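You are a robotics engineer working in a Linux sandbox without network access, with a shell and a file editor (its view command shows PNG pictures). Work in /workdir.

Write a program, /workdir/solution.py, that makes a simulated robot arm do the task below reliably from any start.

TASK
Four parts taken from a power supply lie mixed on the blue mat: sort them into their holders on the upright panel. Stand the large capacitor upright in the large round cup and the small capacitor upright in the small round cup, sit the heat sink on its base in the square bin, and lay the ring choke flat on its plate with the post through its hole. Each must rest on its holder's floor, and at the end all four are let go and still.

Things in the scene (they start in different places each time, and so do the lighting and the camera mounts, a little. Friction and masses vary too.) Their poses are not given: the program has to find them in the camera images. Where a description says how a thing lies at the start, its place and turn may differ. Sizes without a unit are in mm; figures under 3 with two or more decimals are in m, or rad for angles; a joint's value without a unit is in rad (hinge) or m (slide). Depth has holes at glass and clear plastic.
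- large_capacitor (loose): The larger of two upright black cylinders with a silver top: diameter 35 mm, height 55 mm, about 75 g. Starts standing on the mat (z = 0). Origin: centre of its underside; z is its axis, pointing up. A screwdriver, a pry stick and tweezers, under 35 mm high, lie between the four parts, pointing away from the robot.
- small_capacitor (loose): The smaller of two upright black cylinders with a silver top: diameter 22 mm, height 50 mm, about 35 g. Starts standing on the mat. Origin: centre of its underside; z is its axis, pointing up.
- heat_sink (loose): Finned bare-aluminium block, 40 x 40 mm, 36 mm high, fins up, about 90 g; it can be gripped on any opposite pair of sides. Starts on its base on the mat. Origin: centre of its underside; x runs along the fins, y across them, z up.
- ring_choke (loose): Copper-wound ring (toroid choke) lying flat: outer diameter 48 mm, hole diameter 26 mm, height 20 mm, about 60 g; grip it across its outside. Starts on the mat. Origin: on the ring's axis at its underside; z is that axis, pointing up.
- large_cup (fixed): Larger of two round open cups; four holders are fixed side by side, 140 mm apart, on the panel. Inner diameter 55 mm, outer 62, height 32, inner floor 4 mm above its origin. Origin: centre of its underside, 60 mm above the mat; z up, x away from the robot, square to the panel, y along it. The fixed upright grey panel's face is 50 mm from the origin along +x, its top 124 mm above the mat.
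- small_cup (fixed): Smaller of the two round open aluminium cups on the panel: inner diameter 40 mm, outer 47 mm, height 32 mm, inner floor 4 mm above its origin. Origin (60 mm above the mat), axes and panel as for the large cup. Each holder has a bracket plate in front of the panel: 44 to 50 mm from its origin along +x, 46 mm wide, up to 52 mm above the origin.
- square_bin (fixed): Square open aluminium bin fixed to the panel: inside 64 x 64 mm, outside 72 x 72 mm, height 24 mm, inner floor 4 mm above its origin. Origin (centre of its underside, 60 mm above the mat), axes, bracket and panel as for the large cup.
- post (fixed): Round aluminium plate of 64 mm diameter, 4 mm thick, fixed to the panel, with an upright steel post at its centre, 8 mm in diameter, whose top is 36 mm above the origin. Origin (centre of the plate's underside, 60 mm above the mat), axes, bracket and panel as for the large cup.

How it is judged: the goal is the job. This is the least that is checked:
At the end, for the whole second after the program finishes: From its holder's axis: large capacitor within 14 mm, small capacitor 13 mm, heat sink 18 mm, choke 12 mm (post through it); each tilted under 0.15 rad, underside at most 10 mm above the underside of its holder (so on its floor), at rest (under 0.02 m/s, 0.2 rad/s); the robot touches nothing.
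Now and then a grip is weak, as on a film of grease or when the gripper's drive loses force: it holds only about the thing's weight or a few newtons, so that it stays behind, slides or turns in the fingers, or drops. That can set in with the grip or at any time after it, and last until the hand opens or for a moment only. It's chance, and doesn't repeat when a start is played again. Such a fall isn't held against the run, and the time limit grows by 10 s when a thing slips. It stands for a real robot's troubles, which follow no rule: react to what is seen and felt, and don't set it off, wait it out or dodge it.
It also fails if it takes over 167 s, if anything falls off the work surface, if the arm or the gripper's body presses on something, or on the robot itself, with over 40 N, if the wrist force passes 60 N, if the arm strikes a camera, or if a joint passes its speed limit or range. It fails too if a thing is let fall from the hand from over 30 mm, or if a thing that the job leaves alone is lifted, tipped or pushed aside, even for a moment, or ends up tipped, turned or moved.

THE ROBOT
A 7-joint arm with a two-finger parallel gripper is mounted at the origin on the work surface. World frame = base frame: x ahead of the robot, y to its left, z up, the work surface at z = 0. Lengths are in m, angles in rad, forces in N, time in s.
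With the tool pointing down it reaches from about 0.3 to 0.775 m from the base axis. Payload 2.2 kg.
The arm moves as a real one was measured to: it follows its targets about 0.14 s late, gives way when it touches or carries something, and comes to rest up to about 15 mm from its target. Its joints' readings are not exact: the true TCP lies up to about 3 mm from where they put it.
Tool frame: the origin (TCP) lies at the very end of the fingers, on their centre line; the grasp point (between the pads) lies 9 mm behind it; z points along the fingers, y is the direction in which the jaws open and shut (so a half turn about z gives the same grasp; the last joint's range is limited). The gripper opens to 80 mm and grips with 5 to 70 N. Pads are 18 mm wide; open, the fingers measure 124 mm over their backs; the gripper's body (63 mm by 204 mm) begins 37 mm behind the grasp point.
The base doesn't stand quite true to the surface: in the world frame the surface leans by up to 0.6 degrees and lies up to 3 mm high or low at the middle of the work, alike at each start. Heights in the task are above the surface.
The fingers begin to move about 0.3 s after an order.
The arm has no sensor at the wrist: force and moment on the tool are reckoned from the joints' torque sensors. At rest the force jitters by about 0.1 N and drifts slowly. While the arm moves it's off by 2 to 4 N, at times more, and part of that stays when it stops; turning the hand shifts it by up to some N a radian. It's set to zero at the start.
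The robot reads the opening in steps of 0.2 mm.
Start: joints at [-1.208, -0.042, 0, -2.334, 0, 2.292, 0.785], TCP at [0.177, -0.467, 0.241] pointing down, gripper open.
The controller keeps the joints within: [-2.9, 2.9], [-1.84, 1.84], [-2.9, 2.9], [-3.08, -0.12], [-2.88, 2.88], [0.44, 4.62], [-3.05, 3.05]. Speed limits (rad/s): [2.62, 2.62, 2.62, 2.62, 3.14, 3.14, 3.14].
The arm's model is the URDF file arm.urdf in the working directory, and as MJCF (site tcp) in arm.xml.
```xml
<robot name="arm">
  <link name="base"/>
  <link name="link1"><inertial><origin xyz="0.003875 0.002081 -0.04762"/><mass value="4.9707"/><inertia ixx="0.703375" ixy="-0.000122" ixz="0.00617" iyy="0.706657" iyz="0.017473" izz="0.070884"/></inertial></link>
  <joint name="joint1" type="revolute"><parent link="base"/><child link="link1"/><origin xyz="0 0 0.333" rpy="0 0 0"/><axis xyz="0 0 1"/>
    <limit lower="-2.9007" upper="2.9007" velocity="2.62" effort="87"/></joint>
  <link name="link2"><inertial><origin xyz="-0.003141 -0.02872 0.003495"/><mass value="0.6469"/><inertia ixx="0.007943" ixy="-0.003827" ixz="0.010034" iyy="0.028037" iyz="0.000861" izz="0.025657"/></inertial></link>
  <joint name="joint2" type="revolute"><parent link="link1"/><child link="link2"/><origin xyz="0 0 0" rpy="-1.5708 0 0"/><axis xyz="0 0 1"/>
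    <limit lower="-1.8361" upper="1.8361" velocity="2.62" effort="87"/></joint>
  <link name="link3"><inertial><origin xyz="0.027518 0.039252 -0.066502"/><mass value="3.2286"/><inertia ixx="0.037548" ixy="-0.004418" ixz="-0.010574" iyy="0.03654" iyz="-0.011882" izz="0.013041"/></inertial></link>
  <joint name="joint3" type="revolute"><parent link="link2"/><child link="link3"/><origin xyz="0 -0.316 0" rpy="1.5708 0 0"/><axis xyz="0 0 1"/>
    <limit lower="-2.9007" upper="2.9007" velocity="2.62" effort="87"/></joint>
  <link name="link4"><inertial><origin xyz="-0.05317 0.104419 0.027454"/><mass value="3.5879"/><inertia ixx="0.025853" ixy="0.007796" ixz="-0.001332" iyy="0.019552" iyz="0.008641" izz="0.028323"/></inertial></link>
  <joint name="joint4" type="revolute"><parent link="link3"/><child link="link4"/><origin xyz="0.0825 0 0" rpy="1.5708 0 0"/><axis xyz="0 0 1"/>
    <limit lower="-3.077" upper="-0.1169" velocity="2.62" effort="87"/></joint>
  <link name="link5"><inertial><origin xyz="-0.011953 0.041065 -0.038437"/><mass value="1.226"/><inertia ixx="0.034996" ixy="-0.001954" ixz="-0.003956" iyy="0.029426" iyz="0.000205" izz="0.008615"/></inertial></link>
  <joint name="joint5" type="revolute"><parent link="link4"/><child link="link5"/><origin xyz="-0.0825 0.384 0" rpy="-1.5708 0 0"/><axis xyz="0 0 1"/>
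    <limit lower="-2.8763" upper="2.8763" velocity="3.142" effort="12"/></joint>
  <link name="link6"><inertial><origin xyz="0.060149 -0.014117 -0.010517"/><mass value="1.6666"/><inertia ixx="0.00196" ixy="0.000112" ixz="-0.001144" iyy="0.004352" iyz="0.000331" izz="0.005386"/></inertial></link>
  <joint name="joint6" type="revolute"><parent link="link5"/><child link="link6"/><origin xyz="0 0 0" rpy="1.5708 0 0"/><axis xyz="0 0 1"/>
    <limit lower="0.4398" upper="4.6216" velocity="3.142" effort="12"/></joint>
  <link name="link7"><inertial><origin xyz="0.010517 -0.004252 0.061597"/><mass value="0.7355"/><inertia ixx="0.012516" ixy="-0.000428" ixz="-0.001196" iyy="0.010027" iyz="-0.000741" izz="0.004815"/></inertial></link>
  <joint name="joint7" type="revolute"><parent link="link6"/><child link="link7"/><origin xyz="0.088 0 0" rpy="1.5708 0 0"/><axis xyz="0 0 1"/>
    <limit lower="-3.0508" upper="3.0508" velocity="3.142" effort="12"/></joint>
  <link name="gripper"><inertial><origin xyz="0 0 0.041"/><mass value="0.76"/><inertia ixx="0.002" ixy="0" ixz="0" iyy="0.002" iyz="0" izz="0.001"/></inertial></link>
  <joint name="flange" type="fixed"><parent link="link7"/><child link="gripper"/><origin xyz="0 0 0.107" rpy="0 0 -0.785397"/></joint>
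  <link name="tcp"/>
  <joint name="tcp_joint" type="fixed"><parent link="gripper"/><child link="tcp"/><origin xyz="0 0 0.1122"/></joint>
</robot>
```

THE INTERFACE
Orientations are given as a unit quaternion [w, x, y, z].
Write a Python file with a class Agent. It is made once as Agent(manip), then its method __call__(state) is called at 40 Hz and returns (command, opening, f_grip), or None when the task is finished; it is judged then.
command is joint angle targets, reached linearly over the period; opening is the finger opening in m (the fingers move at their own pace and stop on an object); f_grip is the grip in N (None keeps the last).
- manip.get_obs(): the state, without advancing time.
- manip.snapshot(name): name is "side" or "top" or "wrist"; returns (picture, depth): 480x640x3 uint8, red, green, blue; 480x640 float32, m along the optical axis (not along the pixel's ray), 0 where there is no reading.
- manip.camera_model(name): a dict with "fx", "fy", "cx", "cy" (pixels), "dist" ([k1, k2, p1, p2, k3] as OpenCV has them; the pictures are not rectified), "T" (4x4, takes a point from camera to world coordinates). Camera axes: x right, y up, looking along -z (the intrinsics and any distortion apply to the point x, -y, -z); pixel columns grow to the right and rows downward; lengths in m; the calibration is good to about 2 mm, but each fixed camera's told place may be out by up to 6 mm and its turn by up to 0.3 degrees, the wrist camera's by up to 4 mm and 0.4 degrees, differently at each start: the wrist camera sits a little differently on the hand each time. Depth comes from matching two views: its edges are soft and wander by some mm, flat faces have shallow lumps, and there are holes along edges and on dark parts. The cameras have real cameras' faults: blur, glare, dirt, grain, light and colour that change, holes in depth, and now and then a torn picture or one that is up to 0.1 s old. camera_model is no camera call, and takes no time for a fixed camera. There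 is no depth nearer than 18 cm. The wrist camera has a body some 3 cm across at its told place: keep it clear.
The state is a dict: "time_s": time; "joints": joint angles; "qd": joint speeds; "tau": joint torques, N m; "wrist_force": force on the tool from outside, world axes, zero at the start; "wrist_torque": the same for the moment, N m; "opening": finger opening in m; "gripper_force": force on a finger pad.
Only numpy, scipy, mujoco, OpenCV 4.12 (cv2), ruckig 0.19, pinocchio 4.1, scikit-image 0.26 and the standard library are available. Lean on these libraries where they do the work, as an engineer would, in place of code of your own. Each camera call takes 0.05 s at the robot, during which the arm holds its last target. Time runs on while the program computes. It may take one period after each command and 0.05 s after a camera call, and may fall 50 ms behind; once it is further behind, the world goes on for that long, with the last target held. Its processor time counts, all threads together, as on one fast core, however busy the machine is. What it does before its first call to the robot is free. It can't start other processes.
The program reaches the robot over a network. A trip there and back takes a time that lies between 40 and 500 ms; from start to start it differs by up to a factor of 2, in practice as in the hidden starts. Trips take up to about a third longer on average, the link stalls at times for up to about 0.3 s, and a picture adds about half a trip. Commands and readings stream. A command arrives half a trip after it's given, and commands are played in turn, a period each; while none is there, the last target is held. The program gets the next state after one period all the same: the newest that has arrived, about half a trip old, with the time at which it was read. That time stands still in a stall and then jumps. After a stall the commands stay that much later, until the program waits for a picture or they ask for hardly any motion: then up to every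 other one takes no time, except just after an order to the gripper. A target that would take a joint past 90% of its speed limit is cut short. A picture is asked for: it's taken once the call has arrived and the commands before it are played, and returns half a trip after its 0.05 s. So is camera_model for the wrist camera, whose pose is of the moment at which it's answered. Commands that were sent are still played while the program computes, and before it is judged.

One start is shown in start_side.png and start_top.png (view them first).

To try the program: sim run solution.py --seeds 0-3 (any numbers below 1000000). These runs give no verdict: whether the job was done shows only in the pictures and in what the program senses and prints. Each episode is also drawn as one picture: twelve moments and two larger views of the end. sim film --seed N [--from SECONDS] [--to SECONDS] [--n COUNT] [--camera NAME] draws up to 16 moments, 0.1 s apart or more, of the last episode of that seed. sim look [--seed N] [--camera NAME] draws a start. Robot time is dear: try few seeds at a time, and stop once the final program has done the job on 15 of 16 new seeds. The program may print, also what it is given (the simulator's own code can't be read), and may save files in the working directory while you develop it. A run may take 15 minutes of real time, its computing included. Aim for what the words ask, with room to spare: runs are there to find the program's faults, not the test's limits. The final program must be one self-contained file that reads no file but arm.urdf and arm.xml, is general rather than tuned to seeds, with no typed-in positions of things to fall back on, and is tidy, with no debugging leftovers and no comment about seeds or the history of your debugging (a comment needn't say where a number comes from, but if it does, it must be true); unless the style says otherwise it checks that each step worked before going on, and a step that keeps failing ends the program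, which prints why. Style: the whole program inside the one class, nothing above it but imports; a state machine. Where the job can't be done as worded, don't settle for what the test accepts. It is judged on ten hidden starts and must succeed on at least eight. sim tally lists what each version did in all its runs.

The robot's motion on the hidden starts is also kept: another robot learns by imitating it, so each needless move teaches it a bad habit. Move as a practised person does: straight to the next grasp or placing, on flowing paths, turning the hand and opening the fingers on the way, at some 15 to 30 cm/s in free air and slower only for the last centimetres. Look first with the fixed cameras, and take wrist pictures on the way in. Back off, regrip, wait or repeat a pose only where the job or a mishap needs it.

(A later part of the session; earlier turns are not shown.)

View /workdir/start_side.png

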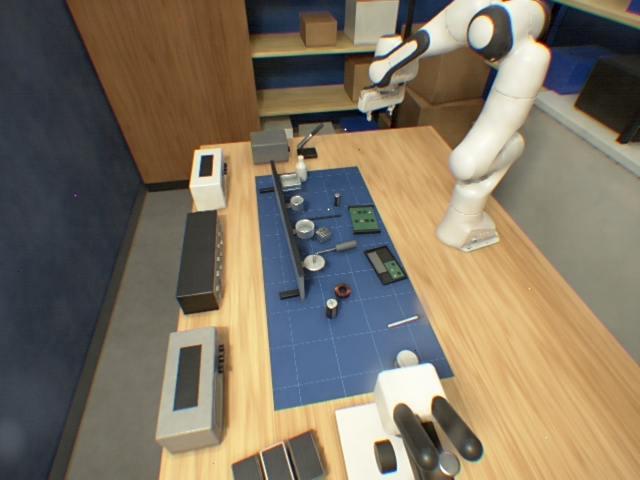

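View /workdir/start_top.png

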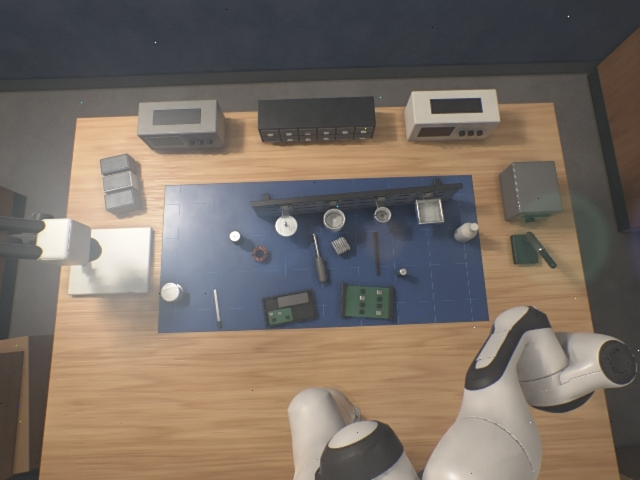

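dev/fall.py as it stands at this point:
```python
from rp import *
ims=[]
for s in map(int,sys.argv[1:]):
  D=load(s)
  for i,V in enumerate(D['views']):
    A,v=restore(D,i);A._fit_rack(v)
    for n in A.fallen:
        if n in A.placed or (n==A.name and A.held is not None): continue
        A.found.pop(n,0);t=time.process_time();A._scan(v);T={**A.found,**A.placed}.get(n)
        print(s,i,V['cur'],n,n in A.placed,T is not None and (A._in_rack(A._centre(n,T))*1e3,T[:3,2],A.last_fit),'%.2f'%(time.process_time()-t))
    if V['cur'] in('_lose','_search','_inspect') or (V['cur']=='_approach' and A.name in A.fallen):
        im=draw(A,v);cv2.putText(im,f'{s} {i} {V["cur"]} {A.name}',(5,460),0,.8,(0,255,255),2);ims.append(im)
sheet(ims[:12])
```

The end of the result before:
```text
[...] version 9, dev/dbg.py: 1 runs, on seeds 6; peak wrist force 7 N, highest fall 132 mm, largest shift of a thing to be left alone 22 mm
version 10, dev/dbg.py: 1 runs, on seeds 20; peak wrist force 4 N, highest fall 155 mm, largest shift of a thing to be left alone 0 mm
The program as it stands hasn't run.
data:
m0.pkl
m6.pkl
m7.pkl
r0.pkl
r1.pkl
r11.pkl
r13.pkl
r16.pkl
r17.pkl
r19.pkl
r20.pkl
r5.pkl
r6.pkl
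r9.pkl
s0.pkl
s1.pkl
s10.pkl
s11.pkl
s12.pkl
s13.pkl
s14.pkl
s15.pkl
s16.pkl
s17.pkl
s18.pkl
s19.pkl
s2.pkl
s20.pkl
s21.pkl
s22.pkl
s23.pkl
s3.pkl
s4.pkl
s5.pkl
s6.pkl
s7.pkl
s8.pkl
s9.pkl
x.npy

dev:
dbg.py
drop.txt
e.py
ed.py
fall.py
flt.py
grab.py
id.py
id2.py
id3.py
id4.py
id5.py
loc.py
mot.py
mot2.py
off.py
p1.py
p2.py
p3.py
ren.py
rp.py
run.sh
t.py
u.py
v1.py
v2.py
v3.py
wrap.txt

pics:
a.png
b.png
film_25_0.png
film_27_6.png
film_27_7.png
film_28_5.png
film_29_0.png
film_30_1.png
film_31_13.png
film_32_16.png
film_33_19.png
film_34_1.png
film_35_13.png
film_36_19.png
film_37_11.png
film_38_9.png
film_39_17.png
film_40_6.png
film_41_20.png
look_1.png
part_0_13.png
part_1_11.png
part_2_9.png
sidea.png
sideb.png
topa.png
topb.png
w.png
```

```bash
cd /workdir && rm data/r6.pkl; cat dev/rp.py; cd dev && python fall.py 20
```

View /workdir/pics/a.png

```text
import sys,time,copy; sys.path[:0]=['dev','.']
from u import *
from solution import Agent
np.set_printoptions(precision=1,suppress=True,linewidth=220)
def load(s): return pickle.load(open(f'data/r{s}.pkl','rb'))
def restore(D,i):
    V=D['views'][i];A=Agent(None);vars(A).update(copy.deepcopy(V['attrs']));_,(im,d),st=D['shots'][V['shot']]
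    return A,A._view('wrist',A.wrist,A._hand(st['joints'])@A.wrist['T'],im,cv2.medianBlur(d,3))
def draw(A,v,depth=False):
    im=hcol(v.points[...,2],v.valid) if depth else v.picture[...,::-1].copy()
    def dots(P,c):
        for u,w in A._project(v.camera,v.T,P):
            if 0<u<639 and 0<w<479: cv2.circle(im,(round(u),round(w)),1,c,-1)
    top=lambda n:A.outlines[n][A.outlines[n][:,2]==A.outlines[n][:,2].max()]
    for h in A.HOLDERS: dots(A._apply(A._holder_frame(h),top(h)),(0,0,255))
    for n,T in {**A.found,**A.placed}.items(): dots(A._apply(T,top(n)),(255,0,255))
    if A.held is not None: dots(A._apply(v.T@np.linalg.inv(A.wrist['T'])@A.held,A.outlines[A.name]),(0,255,0))
    return im
def trace(D,t0,t1,step=3):
    A=Agent(None)
    for st,c,q,cur,op,trim,err in D['log'][::step]:
        if t0<=st['time_s']<=t1: print('%.2f'%st['time_s'],cur,'ref',A._hand(q)[:3,3]*1e3,'act',A._hand(st['joints'])[:3,3]*1e3,'F',st['wrist_force'],'%.1f %.0f'%(st['opening']*1e3,st['gripper_force']),'trim',trim*1e3)
def sheet(ims,n=3,f='pics/a.png'):
    ims=ims+[ims[0]*0]*(-len(ims)%n);cv2.imwrite(f,np.vstack([np.hstack(ims[i:i+n]) for i in range(0,len(ims),n)]))
def weak(D):
    out=[];last=None
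    for st,c,q,cur,op,*_ in D['log']:
        w=cur in('_carry','_insert','_set_down') and st['gripper_force']<30
        if w:
            if not last: out.append([cur,round(st['time_s'],2),0,[],[]])
            out[-1][2]=round(st['time_s'],2);out[-1][3].append(st['gripper_force']);out[-1][4].append(st['opening']*1e3)
        last=w
    for o in out: print('  weak',o[:3],np.array(o[3])[::max(1,len(o[3])//10)],np.array(o[4])[::max(1,len(o[3])//10)])
Traceback (most recent call last):
  File "/workdir/dev/fall.py", line 1, in <module>
    from rp import *
  File "/workdir/dev/rp.py", line 3, in <module>
    from solution import Agent
ModuleNotFoundError: No module named 'solution'
```

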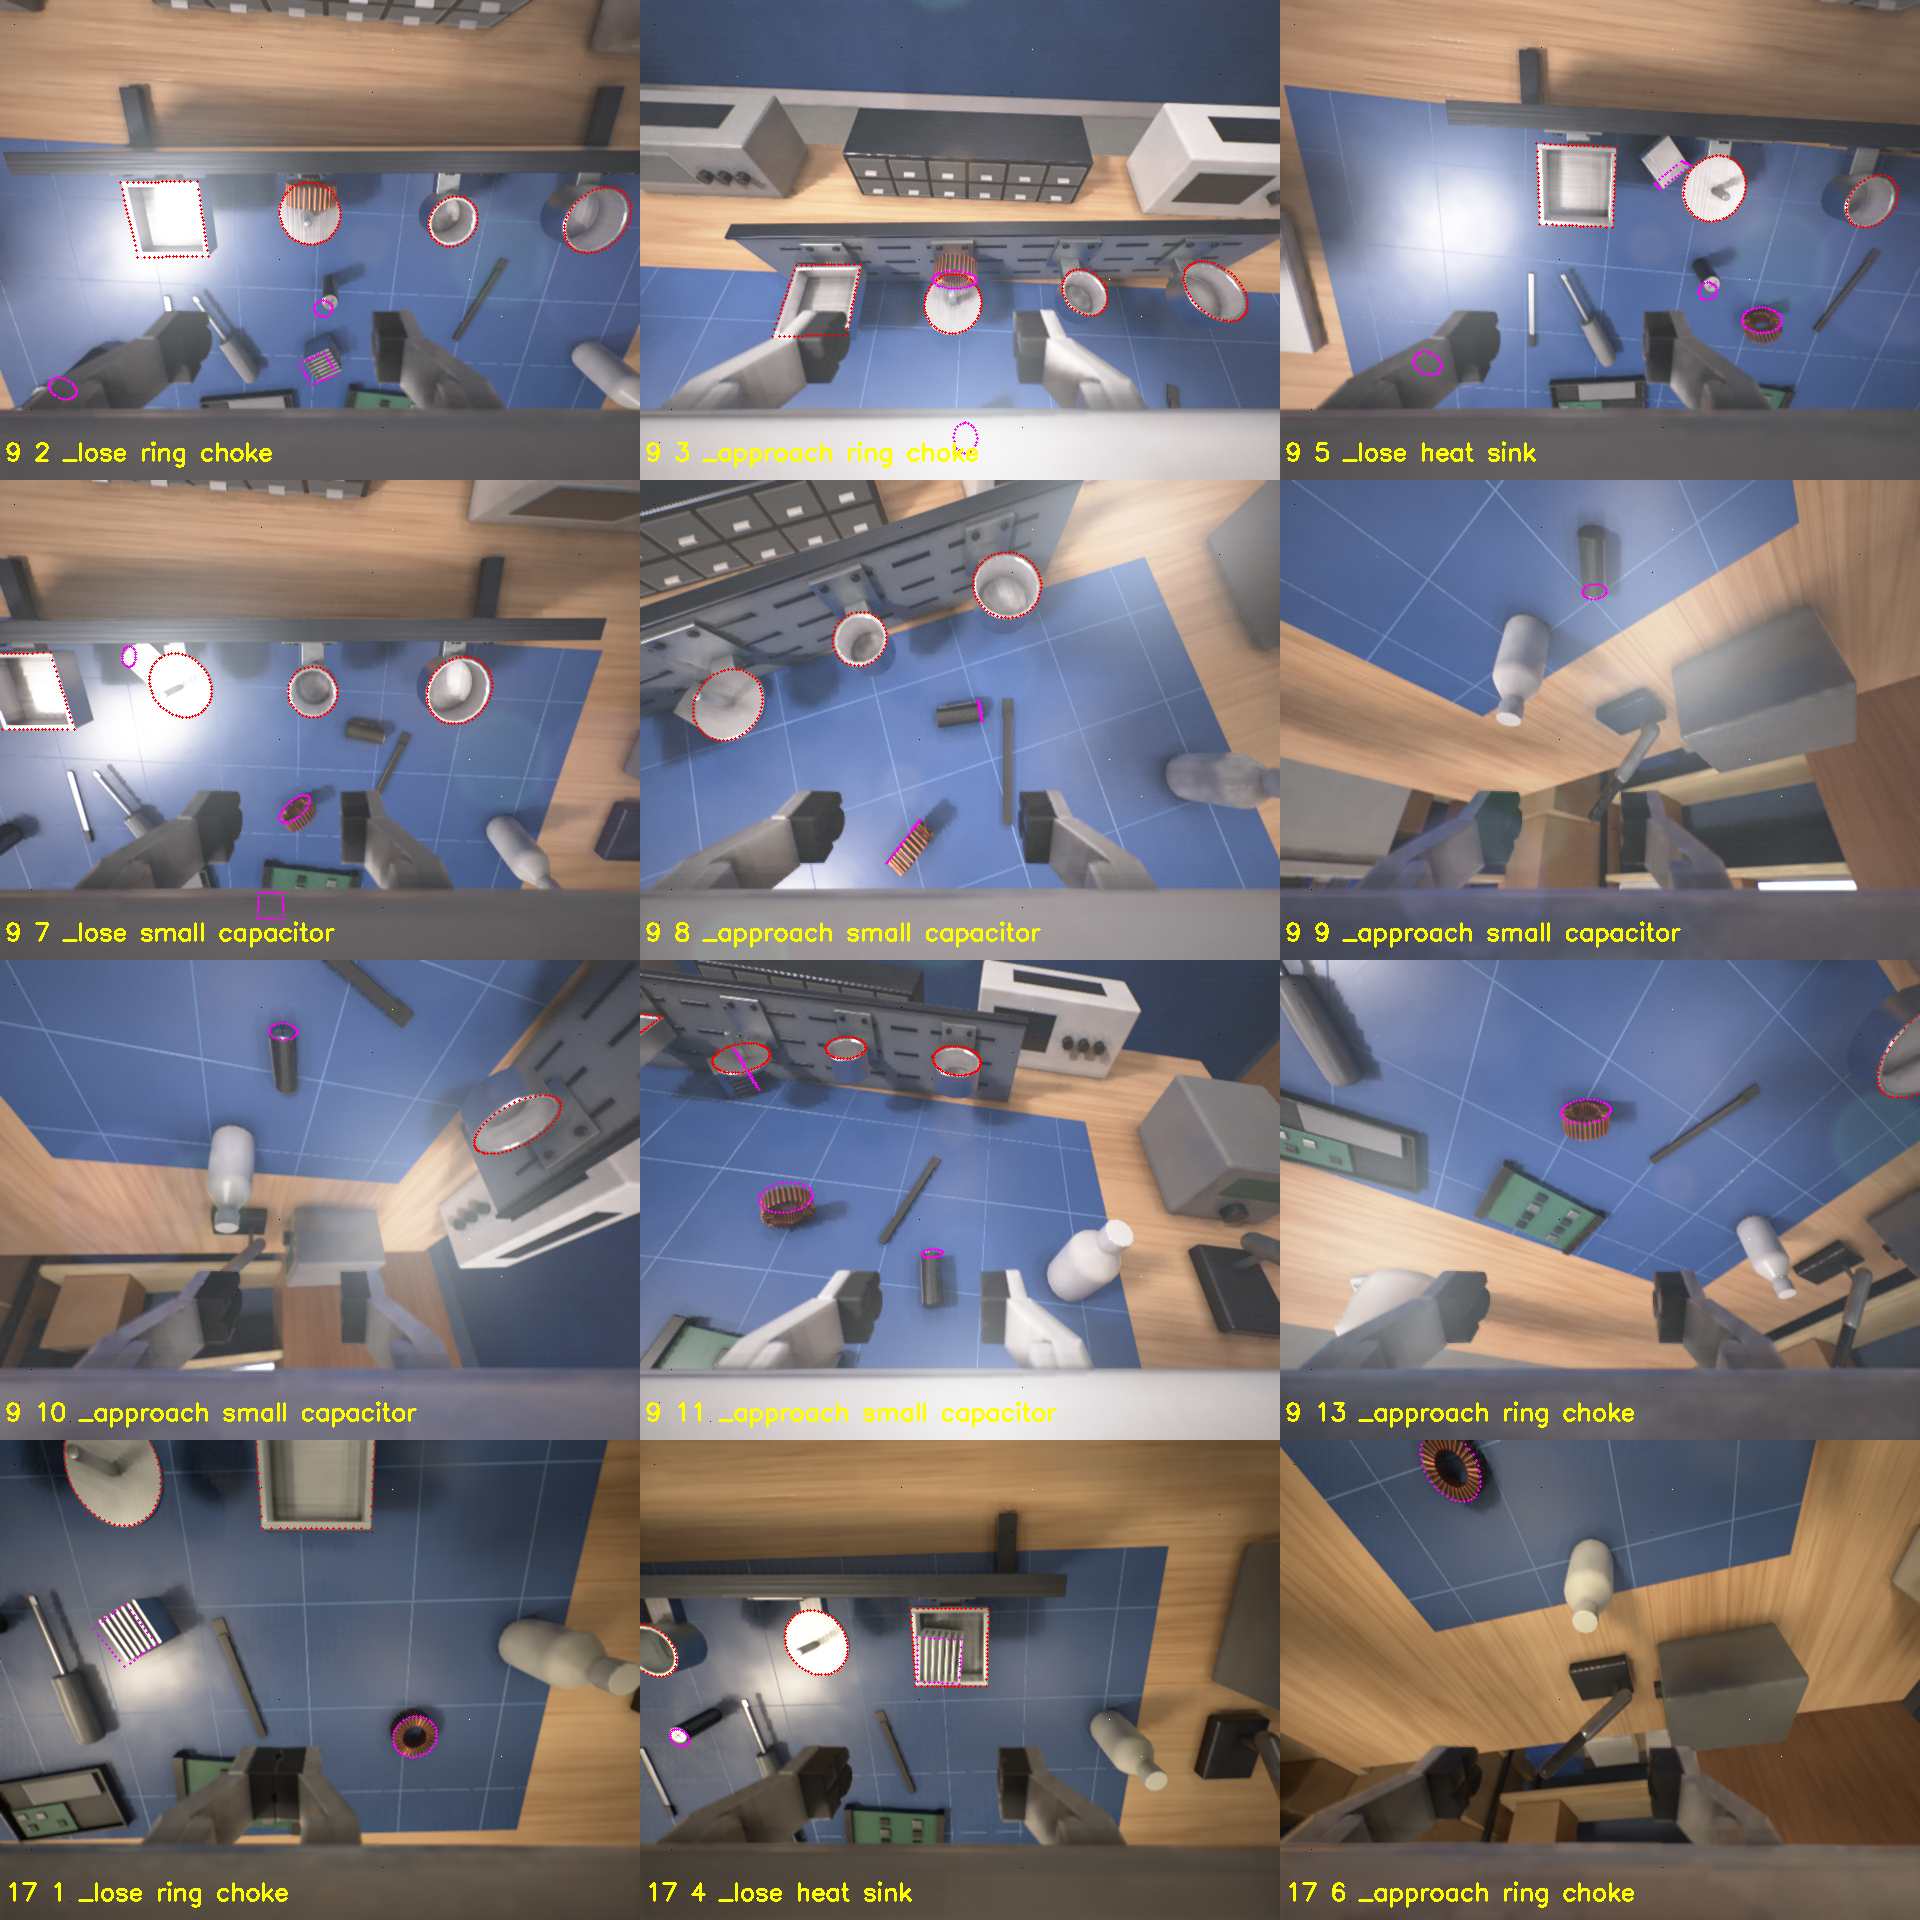

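```bash
cd /workdir && python dev/fall.py 20
```

View /workdir/pics/a.png

```text
20 1 _lose ring choke False (array([ -52.3, -304.4,   10. ]), array([0., 0., 1.]), (282, 0.75, 0.0)) 0.03
20 4 _lose heat sink False (array([-27. , -22.1,  21.4]), array([ 1. , -0.3, -0. ]), (140, 0.81, 0.01)) 0.15
20 5 _approach heat sink False False 0.01
20 6 _carry heat sink False (array([-27.2, -21. ,  20.1]), array([-0.2, -1. , -0. ]), (166, 0.96, 0.04)) 0.18
20 7 _approach heat sink False (array([-27.4, -22.6,  20. ]), array([ 1. , -0.3,  0. ]), (159, 0.77, 0.05)) 0.24
20 8 _approach heat sink False (array([-27.1, -21.3,  21.3]), array([ 1. , -0.3, -0. ]), (154, 0.79, 0.07)) 0.24
20 9 _approach heat sink False (array([-27.1, -21.7,  21.5]), array([ 1. , -0.3,  0. ]), (162, 0.79, 0.04)) 0.24
20 10 _approach heat sink False (array([-26.9, -23.1,  20.1]), array([-0.3, -1. ,  0. ]), (155, 0.9, 0.05)) 0.26
20 11 _approach heat sink False (array([-26.8, -21.8,  20.1]), array([ 0.9, -0.3, -0. ]), (163, 0.76, 0.01)) 0.26
```

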